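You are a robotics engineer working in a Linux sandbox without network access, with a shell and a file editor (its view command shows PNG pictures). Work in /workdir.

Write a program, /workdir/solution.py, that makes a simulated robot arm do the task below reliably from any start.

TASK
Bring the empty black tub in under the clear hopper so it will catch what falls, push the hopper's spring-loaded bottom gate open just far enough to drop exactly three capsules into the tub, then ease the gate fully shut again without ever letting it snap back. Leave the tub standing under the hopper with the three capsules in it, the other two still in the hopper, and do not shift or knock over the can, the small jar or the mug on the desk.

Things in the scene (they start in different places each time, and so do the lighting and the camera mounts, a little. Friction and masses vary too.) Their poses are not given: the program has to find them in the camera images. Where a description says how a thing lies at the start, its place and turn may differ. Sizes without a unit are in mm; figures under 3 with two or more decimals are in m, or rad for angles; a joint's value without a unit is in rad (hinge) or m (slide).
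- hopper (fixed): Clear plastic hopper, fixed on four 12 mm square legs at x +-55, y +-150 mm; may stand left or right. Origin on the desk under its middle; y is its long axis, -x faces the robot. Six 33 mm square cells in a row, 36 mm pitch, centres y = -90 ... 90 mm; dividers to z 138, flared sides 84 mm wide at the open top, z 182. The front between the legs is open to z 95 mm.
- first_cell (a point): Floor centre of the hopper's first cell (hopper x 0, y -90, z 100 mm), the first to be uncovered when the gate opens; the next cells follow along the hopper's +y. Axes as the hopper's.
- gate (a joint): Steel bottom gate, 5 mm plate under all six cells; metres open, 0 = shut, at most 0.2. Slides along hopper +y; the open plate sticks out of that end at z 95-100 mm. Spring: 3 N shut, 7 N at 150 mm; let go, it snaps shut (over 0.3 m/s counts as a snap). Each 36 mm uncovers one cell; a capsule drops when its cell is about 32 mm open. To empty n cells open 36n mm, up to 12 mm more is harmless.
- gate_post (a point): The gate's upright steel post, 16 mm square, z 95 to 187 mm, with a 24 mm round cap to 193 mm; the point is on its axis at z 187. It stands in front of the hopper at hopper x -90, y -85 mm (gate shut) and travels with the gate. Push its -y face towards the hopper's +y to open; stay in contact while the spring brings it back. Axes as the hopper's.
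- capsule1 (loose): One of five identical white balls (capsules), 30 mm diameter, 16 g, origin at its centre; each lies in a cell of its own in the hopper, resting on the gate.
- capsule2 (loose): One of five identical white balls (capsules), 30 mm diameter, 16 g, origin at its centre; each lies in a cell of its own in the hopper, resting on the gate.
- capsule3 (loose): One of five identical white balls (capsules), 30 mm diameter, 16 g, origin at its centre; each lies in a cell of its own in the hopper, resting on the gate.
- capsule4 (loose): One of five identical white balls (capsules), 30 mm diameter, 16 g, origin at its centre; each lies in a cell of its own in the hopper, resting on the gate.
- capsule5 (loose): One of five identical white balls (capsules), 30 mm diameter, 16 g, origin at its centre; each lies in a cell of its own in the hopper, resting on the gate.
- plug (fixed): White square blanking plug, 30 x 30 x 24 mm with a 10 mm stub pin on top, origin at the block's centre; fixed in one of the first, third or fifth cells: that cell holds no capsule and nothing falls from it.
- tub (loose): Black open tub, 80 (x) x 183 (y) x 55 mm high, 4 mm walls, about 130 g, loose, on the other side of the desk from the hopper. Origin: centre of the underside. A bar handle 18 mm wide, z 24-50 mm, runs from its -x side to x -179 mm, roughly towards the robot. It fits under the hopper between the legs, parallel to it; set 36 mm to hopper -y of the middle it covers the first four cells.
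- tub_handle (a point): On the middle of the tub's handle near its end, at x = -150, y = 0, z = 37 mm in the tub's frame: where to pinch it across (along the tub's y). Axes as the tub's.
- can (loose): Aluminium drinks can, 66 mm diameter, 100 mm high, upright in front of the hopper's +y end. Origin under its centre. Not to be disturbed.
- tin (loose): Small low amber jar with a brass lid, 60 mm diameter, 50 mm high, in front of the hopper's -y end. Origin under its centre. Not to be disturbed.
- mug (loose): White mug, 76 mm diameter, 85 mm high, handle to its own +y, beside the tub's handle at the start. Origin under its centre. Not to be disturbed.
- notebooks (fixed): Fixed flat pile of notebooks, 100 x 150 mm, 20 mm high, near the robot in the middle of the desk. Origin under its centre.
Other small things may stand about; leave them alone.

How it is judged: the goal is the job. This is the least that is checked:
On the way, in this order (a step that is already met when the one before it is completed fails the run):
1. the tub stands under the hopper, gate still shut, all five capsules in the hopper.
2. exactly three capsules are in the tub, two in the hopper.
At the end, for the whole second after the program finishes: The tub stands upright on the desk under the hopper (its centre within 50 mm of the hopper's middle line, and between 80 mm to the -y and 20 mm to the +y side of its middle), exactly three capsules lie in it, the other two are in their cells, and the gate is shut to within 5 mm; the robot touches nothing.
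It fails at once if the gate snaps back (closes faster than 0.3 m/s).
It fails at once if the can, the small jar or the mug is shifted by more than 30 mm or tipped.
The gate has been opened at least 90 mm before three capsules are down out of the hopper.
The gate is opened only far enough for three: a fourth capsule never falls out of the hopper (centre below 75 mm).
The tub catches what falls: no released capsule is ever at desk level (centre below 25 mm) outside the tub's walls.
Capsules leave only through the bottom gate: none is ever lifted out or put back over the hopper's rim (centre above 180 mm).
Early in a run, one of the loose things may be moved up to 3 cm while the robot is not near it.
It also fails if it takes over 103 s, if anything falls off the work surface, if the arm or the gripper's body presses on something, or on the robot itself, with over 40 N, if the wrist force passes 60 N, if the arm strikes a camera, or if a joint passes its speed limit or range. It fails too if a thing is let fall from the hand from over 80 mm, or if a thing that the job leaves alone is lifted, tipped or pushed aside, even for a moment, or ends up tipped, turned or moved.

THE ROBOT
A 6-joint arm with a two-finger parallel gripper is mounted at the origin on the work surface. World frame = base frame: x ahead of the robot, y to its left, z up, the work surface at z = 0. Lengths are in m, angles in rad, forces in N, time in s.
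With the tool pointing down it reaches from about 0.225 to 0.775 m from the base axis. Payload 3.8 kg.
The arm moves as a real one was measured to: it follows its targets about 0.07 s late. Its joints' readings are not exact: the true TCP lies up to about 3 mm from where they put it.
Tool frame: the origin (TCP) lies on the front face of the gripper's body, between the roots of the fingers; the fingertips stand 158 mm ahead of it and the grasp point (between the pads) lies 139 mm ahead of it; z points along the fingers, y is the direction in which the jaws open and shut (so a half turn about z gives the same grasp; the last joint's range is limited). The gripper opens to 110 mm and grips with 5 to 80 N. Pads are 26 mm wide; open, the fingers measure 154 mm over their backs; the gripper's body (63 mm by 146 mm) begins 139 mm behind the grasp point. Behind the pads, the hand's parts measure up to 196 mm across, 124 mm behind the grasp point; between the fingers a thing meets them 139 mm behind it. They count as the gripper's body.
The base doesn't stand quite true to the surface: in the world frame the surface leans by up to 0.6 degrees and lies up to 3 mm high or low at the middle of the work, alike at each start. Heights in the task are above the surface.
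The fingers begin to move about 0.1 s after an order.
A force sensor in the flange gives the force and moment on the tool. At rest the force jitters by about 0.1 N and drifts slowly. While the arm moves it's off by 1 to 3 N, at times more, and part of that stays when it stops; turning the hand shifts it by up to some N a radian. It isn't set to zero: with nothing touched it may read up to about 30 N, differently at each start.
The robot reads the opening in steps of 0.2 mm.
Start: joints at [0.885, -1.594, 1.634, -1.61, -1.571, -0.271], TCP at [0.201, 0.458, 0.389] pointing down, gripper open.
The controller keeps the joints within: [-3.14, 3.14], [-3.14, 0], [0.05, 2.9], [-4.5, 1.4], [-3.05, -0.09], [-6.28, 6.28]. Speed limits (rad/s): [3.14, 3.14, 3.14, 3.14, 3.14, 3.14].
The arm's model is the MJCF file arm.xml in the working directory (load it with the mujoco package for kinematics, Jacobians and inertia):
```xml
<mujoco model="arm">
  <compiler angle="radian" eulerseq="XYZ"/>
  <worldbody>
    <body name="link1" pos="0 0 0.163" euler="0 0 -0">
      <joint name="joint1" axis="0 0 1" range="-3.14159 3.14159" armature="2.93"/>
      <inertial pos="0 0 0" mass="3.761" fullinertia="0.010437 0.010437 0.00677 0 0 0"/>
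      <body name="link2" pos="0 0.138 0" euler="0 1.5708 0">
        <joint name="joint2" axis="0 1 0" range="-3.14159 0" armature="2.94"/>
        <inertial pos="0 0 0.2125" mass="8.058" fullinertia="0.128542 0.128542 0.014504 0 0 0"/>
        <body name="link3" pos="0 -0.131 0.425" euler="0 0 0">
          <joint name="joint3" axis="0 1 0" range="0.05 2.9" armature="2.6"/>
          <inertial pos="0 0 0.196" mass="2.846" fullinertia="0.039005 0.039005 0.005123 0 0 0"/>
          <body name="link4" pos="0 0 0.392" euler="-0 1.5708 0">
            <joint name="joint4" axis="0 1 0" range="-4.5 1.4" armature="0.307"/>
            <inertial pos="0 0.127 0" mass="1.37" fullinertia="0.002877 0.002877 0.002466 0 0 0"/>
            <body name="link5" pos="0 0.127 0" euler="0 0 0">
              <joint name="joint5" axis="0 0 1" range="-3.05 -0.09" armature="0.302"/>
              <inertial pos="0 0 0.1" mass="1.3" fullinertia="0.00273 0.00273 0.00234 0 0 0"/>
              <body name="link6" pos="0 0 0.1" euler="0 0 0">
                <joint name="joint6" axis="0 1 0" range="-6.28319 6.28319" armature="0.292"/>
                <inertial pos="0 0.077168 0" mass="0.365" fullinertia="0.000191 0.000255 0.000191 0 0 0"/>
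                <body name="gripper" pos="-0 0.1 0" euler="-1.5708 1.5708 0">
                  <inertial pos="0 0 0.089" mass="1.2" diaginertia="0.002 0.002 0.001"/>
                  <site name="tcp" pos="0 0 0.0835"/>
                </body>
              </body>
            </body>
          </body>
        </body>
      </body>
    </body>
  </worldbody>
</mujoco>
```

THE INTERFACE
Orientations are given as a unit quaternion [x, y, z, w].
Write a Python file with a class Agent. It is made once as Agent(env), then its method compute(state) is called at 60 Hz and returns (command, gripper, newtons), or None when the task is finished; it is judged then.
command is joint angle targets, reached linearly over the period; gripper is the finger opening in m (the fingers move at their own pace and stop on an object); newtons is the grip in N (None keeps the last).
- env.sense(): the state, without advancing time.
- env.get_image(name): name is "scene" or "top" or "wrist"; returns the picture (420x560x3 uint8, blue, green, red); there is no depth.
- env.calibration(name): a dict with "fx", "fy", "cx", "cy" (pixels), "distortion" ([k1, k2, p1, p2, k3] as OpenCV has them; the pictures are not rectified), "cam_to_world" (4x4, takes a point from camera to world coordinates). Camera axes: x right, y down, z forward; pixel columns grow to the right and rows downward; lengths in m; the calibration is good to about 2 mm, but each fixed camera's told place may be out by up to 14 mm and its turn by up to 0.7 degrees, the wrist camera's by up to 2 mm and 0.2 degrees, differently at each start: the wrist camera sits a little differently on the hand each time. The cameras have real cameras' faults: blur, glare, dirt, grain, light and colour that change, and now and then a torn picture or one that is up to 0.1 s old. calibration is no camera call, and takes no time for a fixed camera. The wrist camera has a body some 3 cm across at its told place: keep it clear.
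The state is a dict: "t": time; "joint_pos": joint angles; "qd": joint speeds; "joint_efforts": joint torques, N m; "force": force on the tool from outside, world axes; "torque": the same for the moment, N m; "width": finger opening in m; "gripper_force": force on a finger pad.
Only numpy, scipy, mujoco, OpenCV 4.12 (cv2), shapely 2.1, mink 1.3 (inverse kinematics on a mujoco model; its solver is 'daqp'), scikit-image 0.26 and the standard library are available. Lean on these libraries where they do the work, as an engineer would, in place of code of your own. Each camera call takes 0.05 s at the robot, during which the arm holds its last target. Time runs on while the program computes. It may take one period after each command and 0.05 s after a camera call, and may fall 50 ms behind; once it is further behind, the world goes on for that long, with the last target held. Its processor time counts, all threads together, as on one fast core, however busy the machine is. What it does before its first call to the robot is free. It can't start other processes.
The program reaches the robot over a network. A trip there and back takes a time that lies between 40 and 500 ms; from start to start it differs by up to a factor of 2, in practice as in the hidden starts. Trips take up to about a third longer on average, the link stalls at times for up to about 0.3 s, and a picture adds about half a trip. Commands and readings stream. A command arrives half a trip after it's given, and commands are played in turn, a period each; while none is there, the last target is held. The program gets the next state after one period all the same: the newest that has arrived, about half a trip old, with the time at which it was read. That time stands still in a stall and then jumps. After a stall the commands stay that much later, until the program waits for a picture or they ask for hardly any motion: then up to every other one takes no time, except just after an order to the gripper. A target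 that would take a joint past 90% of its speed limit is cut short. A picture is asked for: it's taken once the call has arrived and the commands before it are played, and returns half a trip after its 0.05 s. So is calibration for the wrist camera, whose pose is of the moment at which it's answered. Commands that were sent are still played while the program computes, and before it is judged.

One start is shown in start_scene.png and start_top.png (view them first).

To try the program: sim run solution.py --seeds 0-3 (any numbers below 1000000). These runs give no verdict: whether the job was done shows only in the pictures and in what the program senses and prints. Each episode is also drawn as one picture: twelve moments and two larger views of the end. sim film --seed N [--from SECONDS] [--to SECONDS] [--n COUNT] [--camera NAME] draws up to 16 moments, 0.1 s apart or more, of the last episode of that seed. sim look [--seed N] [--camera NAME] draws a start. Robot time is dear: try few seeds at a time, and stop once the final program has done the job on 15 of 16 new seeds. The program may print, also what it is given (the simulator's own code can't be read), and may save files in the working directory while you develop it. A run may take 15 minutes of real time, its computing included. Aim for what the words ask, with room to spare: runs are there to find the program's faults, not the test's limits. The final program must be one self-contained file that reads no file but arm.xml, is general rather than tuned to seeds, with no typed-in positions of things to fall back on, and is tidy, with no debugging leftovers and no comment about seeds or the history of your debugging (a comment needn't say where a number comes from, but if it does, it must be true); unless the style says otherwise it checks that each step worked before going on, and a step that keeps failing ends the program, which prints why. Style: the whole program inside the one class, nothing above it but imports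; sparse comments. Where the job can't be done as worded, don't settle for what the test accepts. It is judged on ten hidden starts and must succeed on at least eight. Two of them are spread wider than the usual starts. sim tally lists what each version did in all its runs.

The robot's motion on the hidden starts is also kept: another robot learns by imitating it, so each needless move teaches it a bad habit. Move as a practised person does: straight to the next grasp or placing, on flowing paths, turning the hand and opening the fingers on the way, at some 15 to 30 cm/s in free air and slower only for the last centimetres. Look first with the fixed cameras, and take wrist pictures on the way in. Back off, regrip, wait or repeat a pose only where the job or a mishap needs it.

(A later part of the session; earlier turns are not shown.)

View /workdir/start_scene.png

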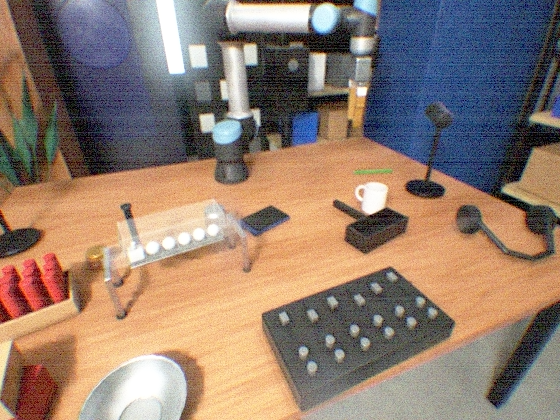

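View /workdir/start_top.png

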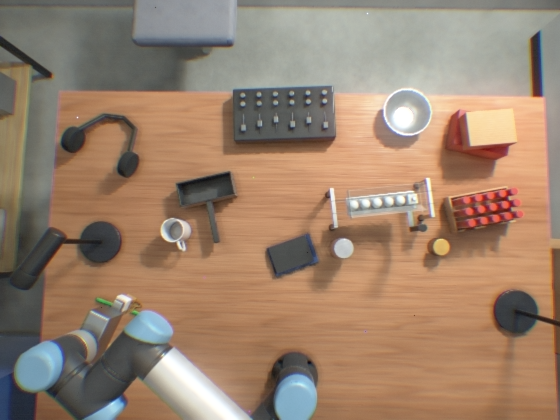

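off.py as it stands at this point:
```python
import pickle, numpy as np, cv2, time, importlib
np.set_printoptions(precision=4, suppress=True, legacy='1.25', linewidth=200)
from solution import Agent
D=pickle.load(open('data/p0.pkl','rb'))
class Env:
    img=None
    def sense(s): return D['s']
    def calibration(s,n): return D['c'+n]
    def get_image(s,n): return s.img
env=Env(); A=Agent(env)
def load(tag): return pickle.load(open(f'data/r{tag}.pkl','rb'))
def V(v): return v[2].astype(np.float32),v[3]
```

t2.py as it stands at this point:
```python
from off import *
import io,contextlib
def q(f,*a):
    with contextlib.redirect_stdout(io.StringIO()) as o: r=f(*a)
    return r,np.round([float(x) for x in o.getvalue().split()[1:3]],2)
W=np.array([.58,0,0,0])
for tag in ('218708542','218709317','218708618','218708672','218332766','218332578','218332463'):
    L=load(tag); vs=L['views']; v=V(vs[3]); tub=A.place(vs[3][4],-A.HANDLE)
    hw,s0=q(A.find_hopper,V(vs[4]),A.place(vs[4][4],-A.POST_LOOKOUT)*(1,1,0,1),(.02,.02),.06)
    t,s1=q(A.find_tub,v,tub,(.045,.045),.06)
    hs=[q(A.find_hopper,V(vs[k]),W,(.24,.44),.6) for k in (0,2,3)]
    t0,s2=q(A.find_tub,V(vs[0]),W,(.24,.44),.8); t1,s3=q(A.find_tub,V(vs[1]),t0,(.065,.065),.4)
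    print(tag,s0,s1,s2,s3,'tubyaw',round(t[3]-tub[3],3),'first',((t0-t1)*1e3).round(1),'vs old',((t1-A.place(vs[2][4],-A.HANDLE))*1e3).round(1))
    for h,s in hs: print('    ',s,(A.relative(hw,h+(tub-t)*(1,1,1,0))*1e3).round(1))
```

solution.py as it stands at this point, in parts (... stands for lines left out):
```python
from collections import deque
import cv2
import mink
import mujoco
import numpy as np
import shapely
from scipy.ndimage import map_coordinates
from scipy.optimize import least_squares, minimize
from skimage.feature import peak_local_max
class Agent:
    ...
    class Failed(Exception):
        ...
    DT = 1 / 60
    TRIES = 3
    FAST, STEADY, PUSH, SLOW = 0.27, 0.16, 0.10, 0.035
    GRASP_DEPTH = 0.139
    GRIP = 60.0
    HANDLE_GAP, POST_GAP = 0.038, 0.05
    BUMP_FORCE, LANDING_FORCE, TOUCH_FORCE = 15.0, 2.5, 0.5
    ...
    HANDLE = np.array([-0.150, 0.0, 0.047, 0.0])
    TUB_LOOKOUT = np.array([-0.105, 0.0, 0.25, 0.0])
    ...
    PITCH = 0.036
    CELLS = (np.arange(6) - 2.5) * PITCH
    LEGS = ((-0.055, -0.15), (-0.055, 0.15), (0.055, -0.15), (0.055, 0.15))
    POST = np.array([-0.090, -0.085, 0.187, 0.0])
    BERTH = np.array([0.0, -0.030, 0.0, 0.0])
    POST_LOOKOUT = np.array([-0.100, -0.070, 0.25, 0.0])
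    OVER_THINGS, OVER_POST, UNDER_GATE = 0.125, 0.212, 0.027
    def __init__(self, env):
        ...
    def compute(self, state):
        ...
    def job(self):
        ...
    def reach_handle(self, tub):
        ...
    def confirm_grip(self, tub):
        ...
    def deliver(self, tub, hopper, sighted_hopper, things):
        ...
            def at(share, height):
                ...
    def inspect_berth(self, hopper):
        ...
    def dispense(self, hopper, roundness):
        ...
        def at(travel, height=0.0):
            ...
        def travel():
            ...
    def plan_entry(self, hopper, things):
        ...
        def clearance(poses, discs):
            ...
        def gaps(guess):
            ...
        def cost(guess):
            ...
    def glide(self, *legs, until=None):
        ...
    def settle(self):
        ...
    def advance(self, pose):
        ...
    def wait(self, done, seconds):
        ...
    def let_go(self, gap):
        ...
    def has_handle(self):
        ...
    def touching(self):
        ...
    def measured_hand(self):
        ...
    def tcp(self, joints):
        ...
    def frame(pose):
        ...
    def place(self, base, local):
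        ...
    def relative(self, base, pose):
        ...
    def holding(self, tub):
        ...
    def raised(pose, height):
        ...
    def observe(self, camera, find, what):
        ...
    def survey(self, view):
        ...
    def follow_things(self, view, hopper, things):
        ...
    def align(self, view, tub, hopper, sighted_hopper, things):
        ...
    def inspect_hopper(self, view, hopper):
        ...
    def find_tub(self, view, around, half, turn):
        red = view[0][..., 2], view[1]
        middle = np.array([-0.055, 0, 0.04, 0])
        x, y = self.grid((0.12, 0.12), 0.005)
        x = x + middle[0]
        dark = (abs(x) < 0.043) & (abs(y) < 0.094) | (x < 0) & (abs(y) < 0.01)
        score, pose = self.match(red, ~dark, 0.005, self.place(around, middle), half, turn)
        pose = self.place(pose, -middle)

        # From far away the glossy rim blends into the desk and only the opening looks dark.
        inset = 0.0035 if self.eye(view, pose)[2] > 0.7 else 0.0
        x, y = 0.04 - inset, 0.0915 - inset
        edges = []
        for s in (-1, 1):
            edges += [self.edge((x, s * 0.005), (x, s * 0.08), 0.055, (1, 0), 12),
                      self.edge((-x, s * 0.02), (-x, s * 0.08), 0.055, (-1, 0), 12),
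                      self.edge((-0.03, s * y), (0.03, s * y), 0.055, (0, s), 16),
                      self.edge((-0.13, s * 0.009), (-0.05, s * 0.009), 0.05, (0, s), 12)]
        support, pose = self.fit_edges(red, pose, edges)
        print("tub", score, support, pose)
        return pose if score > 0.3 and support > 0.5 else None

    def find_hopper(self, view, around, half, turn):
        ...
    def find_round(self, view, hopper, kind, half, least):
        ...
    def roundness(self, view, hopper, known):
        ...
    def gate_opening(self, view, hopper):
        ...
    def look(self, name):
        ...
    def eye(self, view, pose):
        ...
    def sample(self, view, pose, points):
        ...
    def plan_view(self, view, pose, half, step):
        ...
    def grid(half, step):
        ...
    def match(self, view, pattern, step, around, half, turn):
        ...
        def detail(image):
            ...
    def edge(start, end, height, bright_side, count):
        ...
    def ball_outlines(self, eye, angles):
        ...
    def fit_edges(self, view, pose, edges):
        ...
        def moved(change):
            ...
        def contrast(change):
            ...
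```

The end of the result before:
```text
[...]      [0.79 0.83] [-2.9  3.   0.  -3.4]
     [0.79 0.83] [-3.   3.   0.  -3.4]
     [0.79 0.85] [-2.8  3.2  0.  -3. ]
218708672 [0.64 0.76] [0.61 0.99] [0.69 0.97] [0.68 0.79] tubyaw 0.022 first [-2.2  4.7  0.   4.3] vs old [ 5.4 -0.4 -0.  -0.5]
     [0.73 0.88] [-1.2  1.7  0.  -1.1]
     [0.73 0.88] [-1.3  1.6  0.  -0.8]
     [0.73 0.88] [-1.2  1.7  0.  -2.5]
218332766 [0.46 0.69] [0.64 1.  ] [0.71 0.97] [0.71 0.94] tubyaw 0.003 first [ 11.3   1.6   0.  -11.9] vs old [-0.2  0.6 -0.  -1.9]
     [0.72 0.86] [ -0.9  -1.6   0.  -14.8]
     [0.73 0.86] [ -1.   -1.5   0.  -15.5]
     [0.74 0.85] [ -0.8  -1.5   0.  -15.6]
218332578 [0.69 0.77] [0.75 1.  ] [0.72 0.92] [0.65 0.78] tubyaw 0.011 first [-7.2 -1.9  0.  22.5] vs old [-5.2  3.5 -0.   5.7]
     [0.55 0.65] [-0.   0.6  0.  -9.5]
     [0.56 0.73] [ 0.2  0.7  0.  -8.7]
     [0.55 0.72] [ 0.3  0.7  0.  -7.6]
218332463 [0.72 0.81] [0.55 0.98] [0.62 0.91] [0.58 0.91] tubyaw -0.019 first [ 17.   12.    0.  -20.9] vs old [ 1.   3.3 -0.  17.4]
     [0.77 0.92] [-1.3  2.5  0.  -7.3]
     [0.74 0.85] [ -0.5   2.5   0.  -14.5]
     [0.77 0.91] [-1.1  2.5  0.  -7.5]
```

```bash
cd /workdir; cat > t3.py <<'E'
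from off import *
import io,contextlib,sys
def q(f,*a):
    with contextlib.redirect_stdout(io.StringIO()) as o: r=f(*a)
    return r
out=[]
for tag in ('218708542','218709317','218708618','218708672','218332766','218332578','218332463','217892454'):
    vs=load(tag)['views']; v=V(vs[1]); v=(v[0]*max(1,120/np.median(v[0])),v[1])
    t=q(A.find_tub,v,A.place(vs[2][4],-A.HANDLE),(.065,.065),.4)
    b=A.plan_view(v,A.raised(t,.055),(.19,.12),.0005).clip(0,255).astype(np.uint8)[:520]
    cv2.rectangle(b,(240-183,380-80),(240+183,380+80),(0,255,0));cv2.rectangle(b,(240-18,22),(240+18,300),(0,255,0))
    out.append(b)
cv2.imwrite('m.png',np.vstack([np.hstack(out[:4]),np.hstack(out[4:])]))
E
python t3.py
```

View /workdir/m.png

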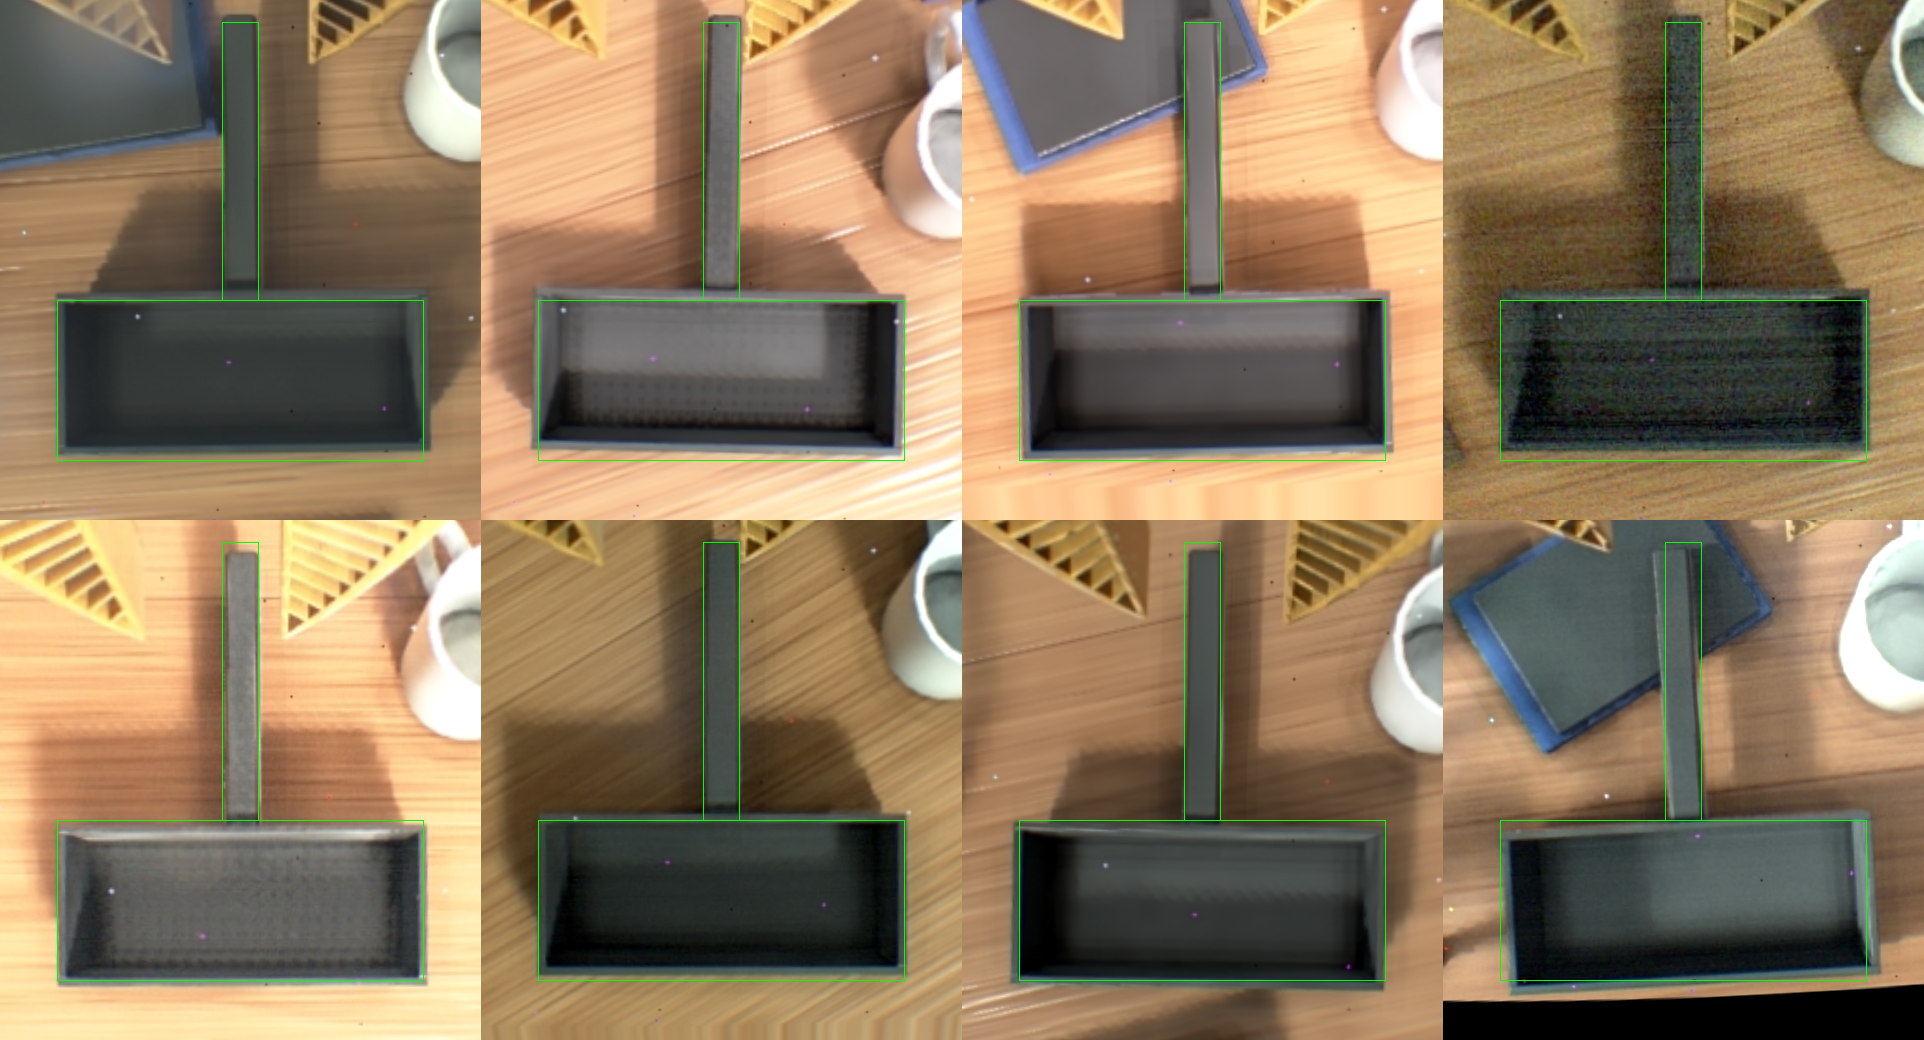

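```bash
cd /workdir; python - <<'E'
s=open('solution.py').read()
a=s.index('        # From far away'); b=s.index('        support, pose = self.fit_edges(red')
s=s[:a]+'''        edges = []
        for s in (-1, 1):
            edges.append(self.edge((-0.14, s * 0.009), (-0.05, s * 0.009), 0.05, (0, s), 24))
            for x, y in ((0.04, 0.0915), (0.036, 0.0875)):
                edges += [self.edge((x, s * 0.005), (x, s * 0.08), 0.055, (1, 0), 12),
                          self.edge((-x, s * 0.02), (-x, s * 0.08), 0.055, (-1, 0), 12),
                          self.edge((-0.03, s * y), (0.03, s * y), 0.055, (0, s), 16)]
'''+s[b:]
open('solution.py','w').write(s)
E
python t2.py; python t3.py
```

View /workdir/m.png

```text
218708542 [0.68 0.74] [0.62 0.9 ] [0.64 0.95] [0.53 0.81] tubyaw -0.027 first [-0.3 11.6  0.   2.7] vs old [ 0.3  0.1 -0.  -9.8]
     [0.49 0.69] [ 5.6  2.8  0.  -6.8]
     [0.5  0.71] [ 5.8  2.5  0.  -5.2]
     [0.47 0.76] [ 7.9  2.3  0.  11.2]
218709317 [0.6  0.77] [0.6  0.99] [0.57 0.79] [0.64 0.83] tubyaw -0.014 first [ -2.6 -11.2   0.  -15.1] vs old [ -1.9  -0.6  -0.  -15.9]
     [0.74 0.88] [  4.5   1.2   0.  -20.7]
     [0.75 0.88] [  4.5   1.2   0.  -20.3]
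     [0.74 0.87] [  4.5   1.    0.  -20.4]
218708618 [0.56 0.71] [0.72 1.  ] [0.55 0.85] [0.65 0.87] tubyaw -0.011 first [-13.   17.5   0.    0.6] vs old [ 4.   1.  -0.   9.4]
     [0.79 0.83] [-1.4  2.8  0.  -3.4]
     [0.79 0.83] [-1.5  2.8  0.  -3.4]
     [0.79 0.85] [-1.3  2.9  0.  -3. ]
218708672 [0.64 0.76] [0.61 0.98] [0.69 0.98] [0.68 0.73] tubyaw 0.019 first [-1.5  3.4  0.  -7. ] vs old [ 4.9  0.9 -0.   9.5]
     [0.73 0.88] [ 0.7  1.8  0.  -1.1]
     [0.73 0.88] [ 0.6  1.7  0.  -0.8]
     [0.73 0.88] [ 0.6  1.8  0.  -2.5]
218332766 [0.46 0.69] [0.64 0.99] [0.71 0.97] [0.71 0.87] tubyaw 0.005 first [  4.2   0.8   0.  -21.2] vs old [ 7.4  1.4 -0.   5.2]
     [0.72 0.86] [  0.4  -1.5   0.  -14.8]
     [0.73 0.86] [  0.2  -1.4   0.  -15.5]
     [0.74 0.85] [  0.5  -1.4   0.  -15.6]
218332578 [0.69 0.77] [0.75 1.  ] [0.72 0.93] [0.65 0.75] tubyaw 0.012 first [-10.9  -0.    0.   22.8] vs old [-1.7  1.4 -0.   3.4]
     [0.55 0.65] [ 2.5  0.8  0.  -9.5]
     [0.56 0.73] [ 2.7  0.9  0.  -8.7]
     [0.55 0.72] [ 2.8  0.8  0.  -7.6]
218332463 [0.72 0.81] [0.55 0.9 ] [0.62 0.91] [0.59 0.85] tubyaw -0.033 first [10.9 16.7  0.   9.4] vs old [  7.1  -1.5  -0.  -12.8]
     [0.77 0.92] [-2.5  3.3  0.  -7.3]
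     [0.74 0.85] [ -1.7   3.3   0.  -14.5]
     [0.77 0.91] [-2.3  3.3  0.  -7.5]
```

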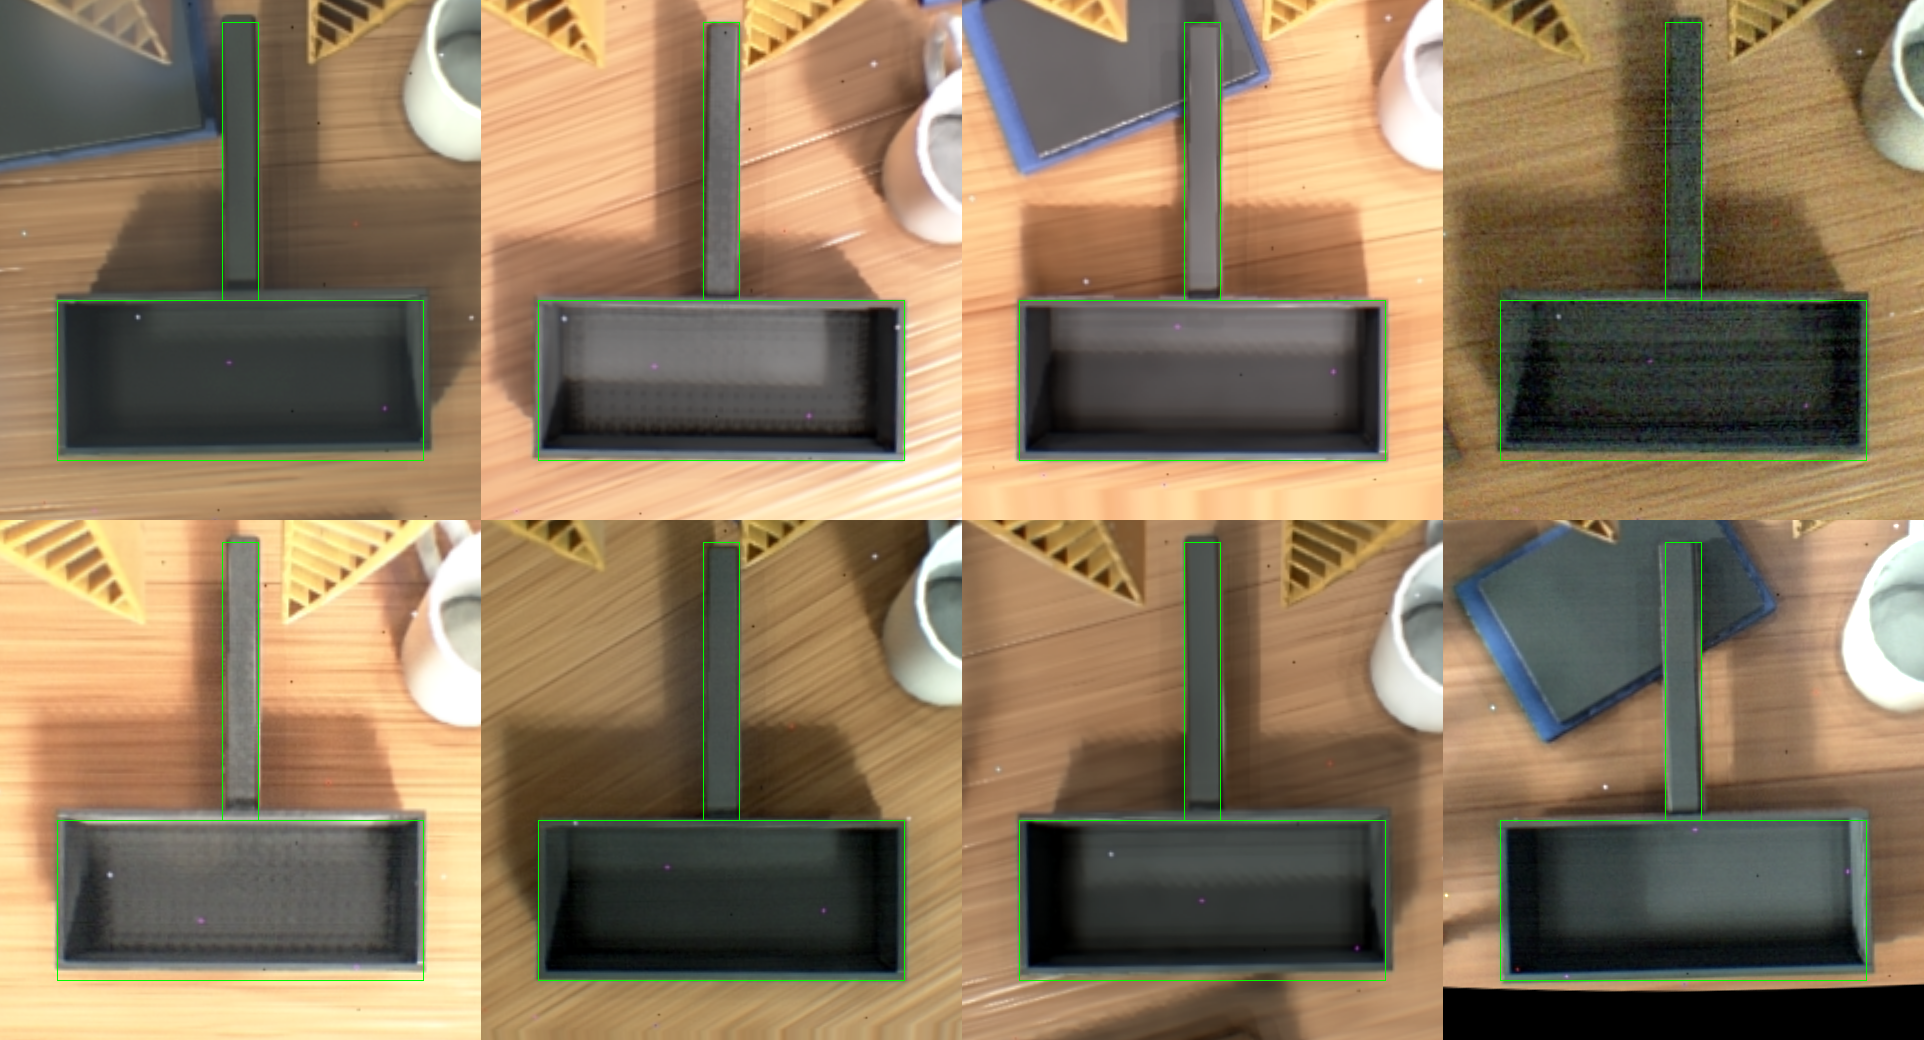

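```bash
cd /workdir; python - <<'E'
s=open('solution.py').read()
a=s.index('        edges = []\n        for s in (-1, 1):\n            edges.append'); b=s.index('        print("tub"')
s=s[:a]+'''        # From afar only the opening is plainly dark; close up, colour tells the rim from the desk even in shadow.
        if self.eye(view, pose)[2] > 0.7:
            shade, x, y = red, 0.0365, 0.088
        else:
            shade, x, y = (view[0][..., 2] - 0.8 * view[0][..., 0], view[1]), 0.04, 0.0915
        edges = []
        for s in (-1, 1):
            edges += [self.edge((x, s * 0.005), (x, s * 0.08), 0.055, (1, 0), 12),
                      self.edge((-x, s * 0.02), (-x, s * 0.08), 0.055, (-1, 0), 12),
                      self.edge((-0.03, s * y), (0.03, s * y), 0.055, (0, s), 16),
                      self.edge((-0.14, s * 0.009), (-0.05, s * 0.009), 0.05, (0, s), 16)]
        support, pose = self.fit_edges(shade, pose, edges)
'''+s[b:]
open('solution.py','w').write(s)
E
python t2.py | grep tubyaw; python t3.py
```

View /workdir/m.png

```text
218708542 [0.68 0.74] [0.62 0.91] [0.64 0.94] [0.53 0.93] tubyaw -0.013 first [ 3.8 10.1  0.  -8.9] vs old [-3.9  1.5 -0.  -0.1]
218709317 [0.6  0.77] [0.6  0.98] [0.57 0.78] [0.64 1.  ] tubyaw -0.01 first [ -1.1 -11.5   0.   -9.2] vs old [ -3.3  -0.7  -0.  -22.4]
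218708618 [0.56 0.71] [0.72 1.  ] [0.55 0.82] [0.64 0.98] tubyaw -0.014 first [-13.   17.5   0.   -2.3] vs old [ 3.1  1.  -0.   5.8]
218708672 [0.64 0.76] [0.61 0.98] [0.69 0.97] [0.68 1.  ] tubyaw 0.019 first [2.7 2.8 0.  0.2] vs old [ 0.4  1.5 -0.   1.7]
218332766 [0.46 0.69] [0.64 1.  ] [0.71 0.96] [0.71 1.  ] tubyaw 0.005 first [  9.    0.9   0.  -14.8] vs old [ 2.   1.4 -0.   0.7]
218332578 [0.69 0.77] [0.75 1.  ] [0.72 0.92] [0.65 1.  ] tubyaw 0.011 first [-9.9 -1.   0.  25.4] vs old [-2.5  2.1 -0.   0.7]
218332463 [0.72 0.81] [0.55 0.98] [0.62 0.9 ] [0.58 1.  ] tubyaw -0.018 first [14.8 14.2  0.  -5.3] vs old [ 3.1  1.1 -0.   1.6]
```

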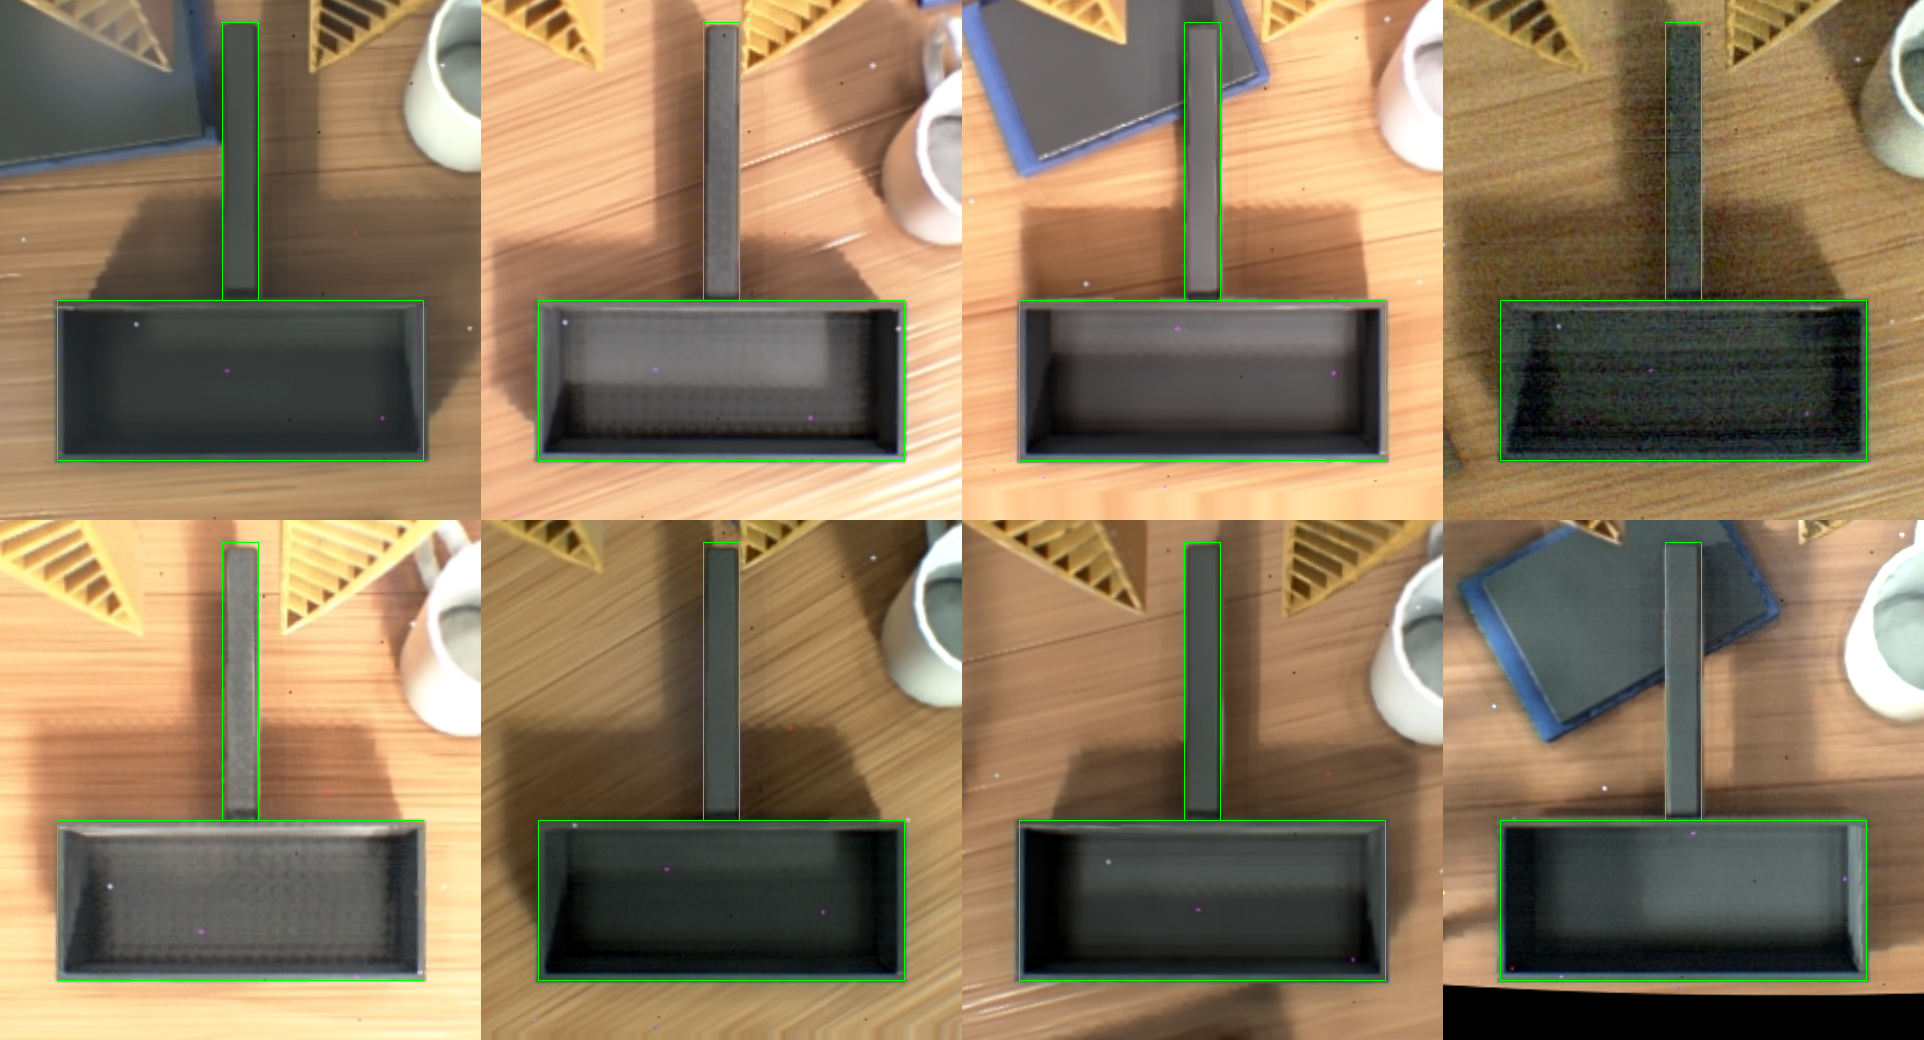

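```bash
cd /workdir; cat > t4.py <<'E'
from off import *
import io,contextlib,sys
def q(f,*a):
    with contextlib.redirect_stdout(io.StringIO()) as o: r=f(*a)
    return r
def both(view,h):
    sm=cv2.GaussianBlur(view[0].mean(2),(0,0),.8),view[1]
    arcs=np.pi/4+np.arange(4)[:,None]*np.pi/2+np.linspace(-.16,.16,5)
    p,o=A.ball_outlines(A.eye(view,h),arcs.ravel())
    x,y=A.grid((.0015,.0015),.00075); sh=np.c_[x.ravel(),y.ravel(),0*x.ravel()][:,None,None]
    c=(A.sample(sm,h,p+sh-.0017*o)-A.sample(sm,h,p+sh+.0017*o)).reshape(-1,6,4,5).mean(-1)
    ring=np.sort(c,-1)[...,:3].mean(-1).max(0); ring2=np.sort(c,-1)[...,:2].mean(-1).max(0)
    E=[]
    for a in (-1,1):
        for b in (-1,1):
            E+=[A.edge((a*.015,b*.0105),(a*.015,b*.0135),.124,(a,0),3),A.edge((b*.0105,a*.015),(b*.0135,a*.015),.124,(0,a),3)]
    p,o=(np.vstack(k) for k in zip(*E)); p=p+A.CELLS[:,None,None]*(0,1,0)
    sq=(A.sample(sm,h,p+sh-.0013*o)-A.sample(sm,h,p+sh+.0013*o)).mean(-1)
    return ring,ring2,sq.max(0),sq[12]
rows=[]
for tag in sys.argv[1:] or ('218708542','218709317','218708618','218708672','218332766','218332578','218332463'):
    vs=[v for v in load(tag)['views'][4:] if v[0]=='wrist']; h=q(A.find_hopper,V(vs[0]),A.place(vs[0][4],-A.POST_LOOKOUT)*(1,1,0,1),(.02,.02),.06)
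    row=[]; print(tag)
    for v in (vs[0],vs[-2] if vs[-2][4][2]<.2 else vs[1],vs[-1]):
        print('  ',*[str(np.round(x).astype(int)).ljust(27) for x in both(V(v),h)])
        row.append(A.plan_view(V(v),A.raised(h,.12),(.03,.115),.00037).clip(0,255).astype(np.uint8))
    rows.append(np.hstack(row))
cv2.imwrite('m.png',np.vstack(rows))
E
python t4.py
```

View /workdir/m.png

```text
218708542
   [70 83 84 73  0 42]         [46 62 65 48 -9 26]         [14  4  0  1 83  6]         [-14 -30 -27 -16  51  -8]  
   [ 6  8 25 75 10 73]         [ 2  5 17 67  1 52]         [  1   3   6   6 113 -10]   [-10  -4 -15 -18  92 -31]  
   [ 1 -4  2 61  0 40]         [ 0 -6  2 33 -2 24]         [21 12 13 11 81 10]         [ 5 -3 -4 -5 45 -1]        
218709317
   [ 5 55 46 47 45 46]         [-2 48 46 43 41 45]         [57  8 17 17 16  7]         [ 36 -26 -13  -1  -4 -10]  
   [ 17 -15  37  12  74  46]   [  4 -21  29  -9  65  35]   [17  2 12  2  6 -6]         [ 12 -27 -10 -36 -37 -40]  
   [ 1  1  2  8 43 47]         [-2  1  1  3 39 46]         [52  9 12 22 17 12]         [34  3  6 17 -2 -7]        
218708618
   [39 40  8 16 19 31]         [27 29  3 12 14 28]         [ 1 -7 35  8  8  8]         [-14 -26  32  -1  -8  -8]  
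   [10 29 11 12 70 30]         [  2  20   5 -12  57  15]   [ -5  -7  59 -17  -8  -8]   [-12 -22   9 -44 -20 -22]  
   [ 2  1  8  3 19 29]         [ 1  0  3  2 11 25]         [14  8 25 14  7 10]         [13  2 24  9 -6 -5]        
218708672
   [ 7 70 67 63 53 48]         [ 1 55 53 51 39 33]         [91 10 19 22 14  9]         [ 65 -20 -11  -2  -3  -5]  
   [10 -8 22 15 80 76]         [  5 -10  19   8  68  63]   [ 14  -3   2  -7   0 -10]   [ 13 -19 -11 -28 -29 -33]  
   [ 5  4  1 13 57 47]         [-2  3  0 10 44 35]         [89 16 17 27 16 13]         [64  4  5 17 -2 -3]        
218332766
   [42 57  4 35 35 32]         [36 46  1 31 27 24]         [ 3  2 29 13 12 12]         [-21 -39  28  -7  -6  -7]  
   [ 1 32 -4 72 40 31]         [-3 20 -7 54 37 25]         [ -7  -2  30 -13 -13  -7]   [-19 -22  20 -41 -43 -33]  
   [ 2  1  2 34 34 31]         [ 1  0  0 30 26 24]         [14  6 26 14 14 10]         [ 9 -5 26 -7 -5 -8]        
218332578
   [15 59 66 52 54 43]         [ 6 39 54 41 34 30]         [ 83 -10  -3   0   2   6]   [ 72 -28 -26 -12 -11  -7]  
   [ 3  1  1 -2 68 57]         [  2  -1  -4 -13  60  51]   [13  1  1 -7  8 -1]         [ 13 -13 -19 -31 -14 -22]  
   [18 -1  0  9 56 50]         [ 8 -1 -1  5 38 33]         [86 13 14 17 12  8]         [77 -1  2  8 -7 -5]        
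218332463
   [50 73 75 71  6 44]         [45 68 69 61 -1 32]         [ 9 -2 -1 -1 71  7]         [ -4 -28 -25 -15  37  -4]  
   [11 17 32 69 12 60]         [ 9  3 25 62  3 57]         [-4 -7  0  1 86 -8]         [-16 -18 -16 -19  61 -32]  
   [ 6 -2  2 68  7 49]         [ 3 -3  0 58 -2 37]         [39 15 14  7 67  9]         [30  3  0 -9 35 -2]
```

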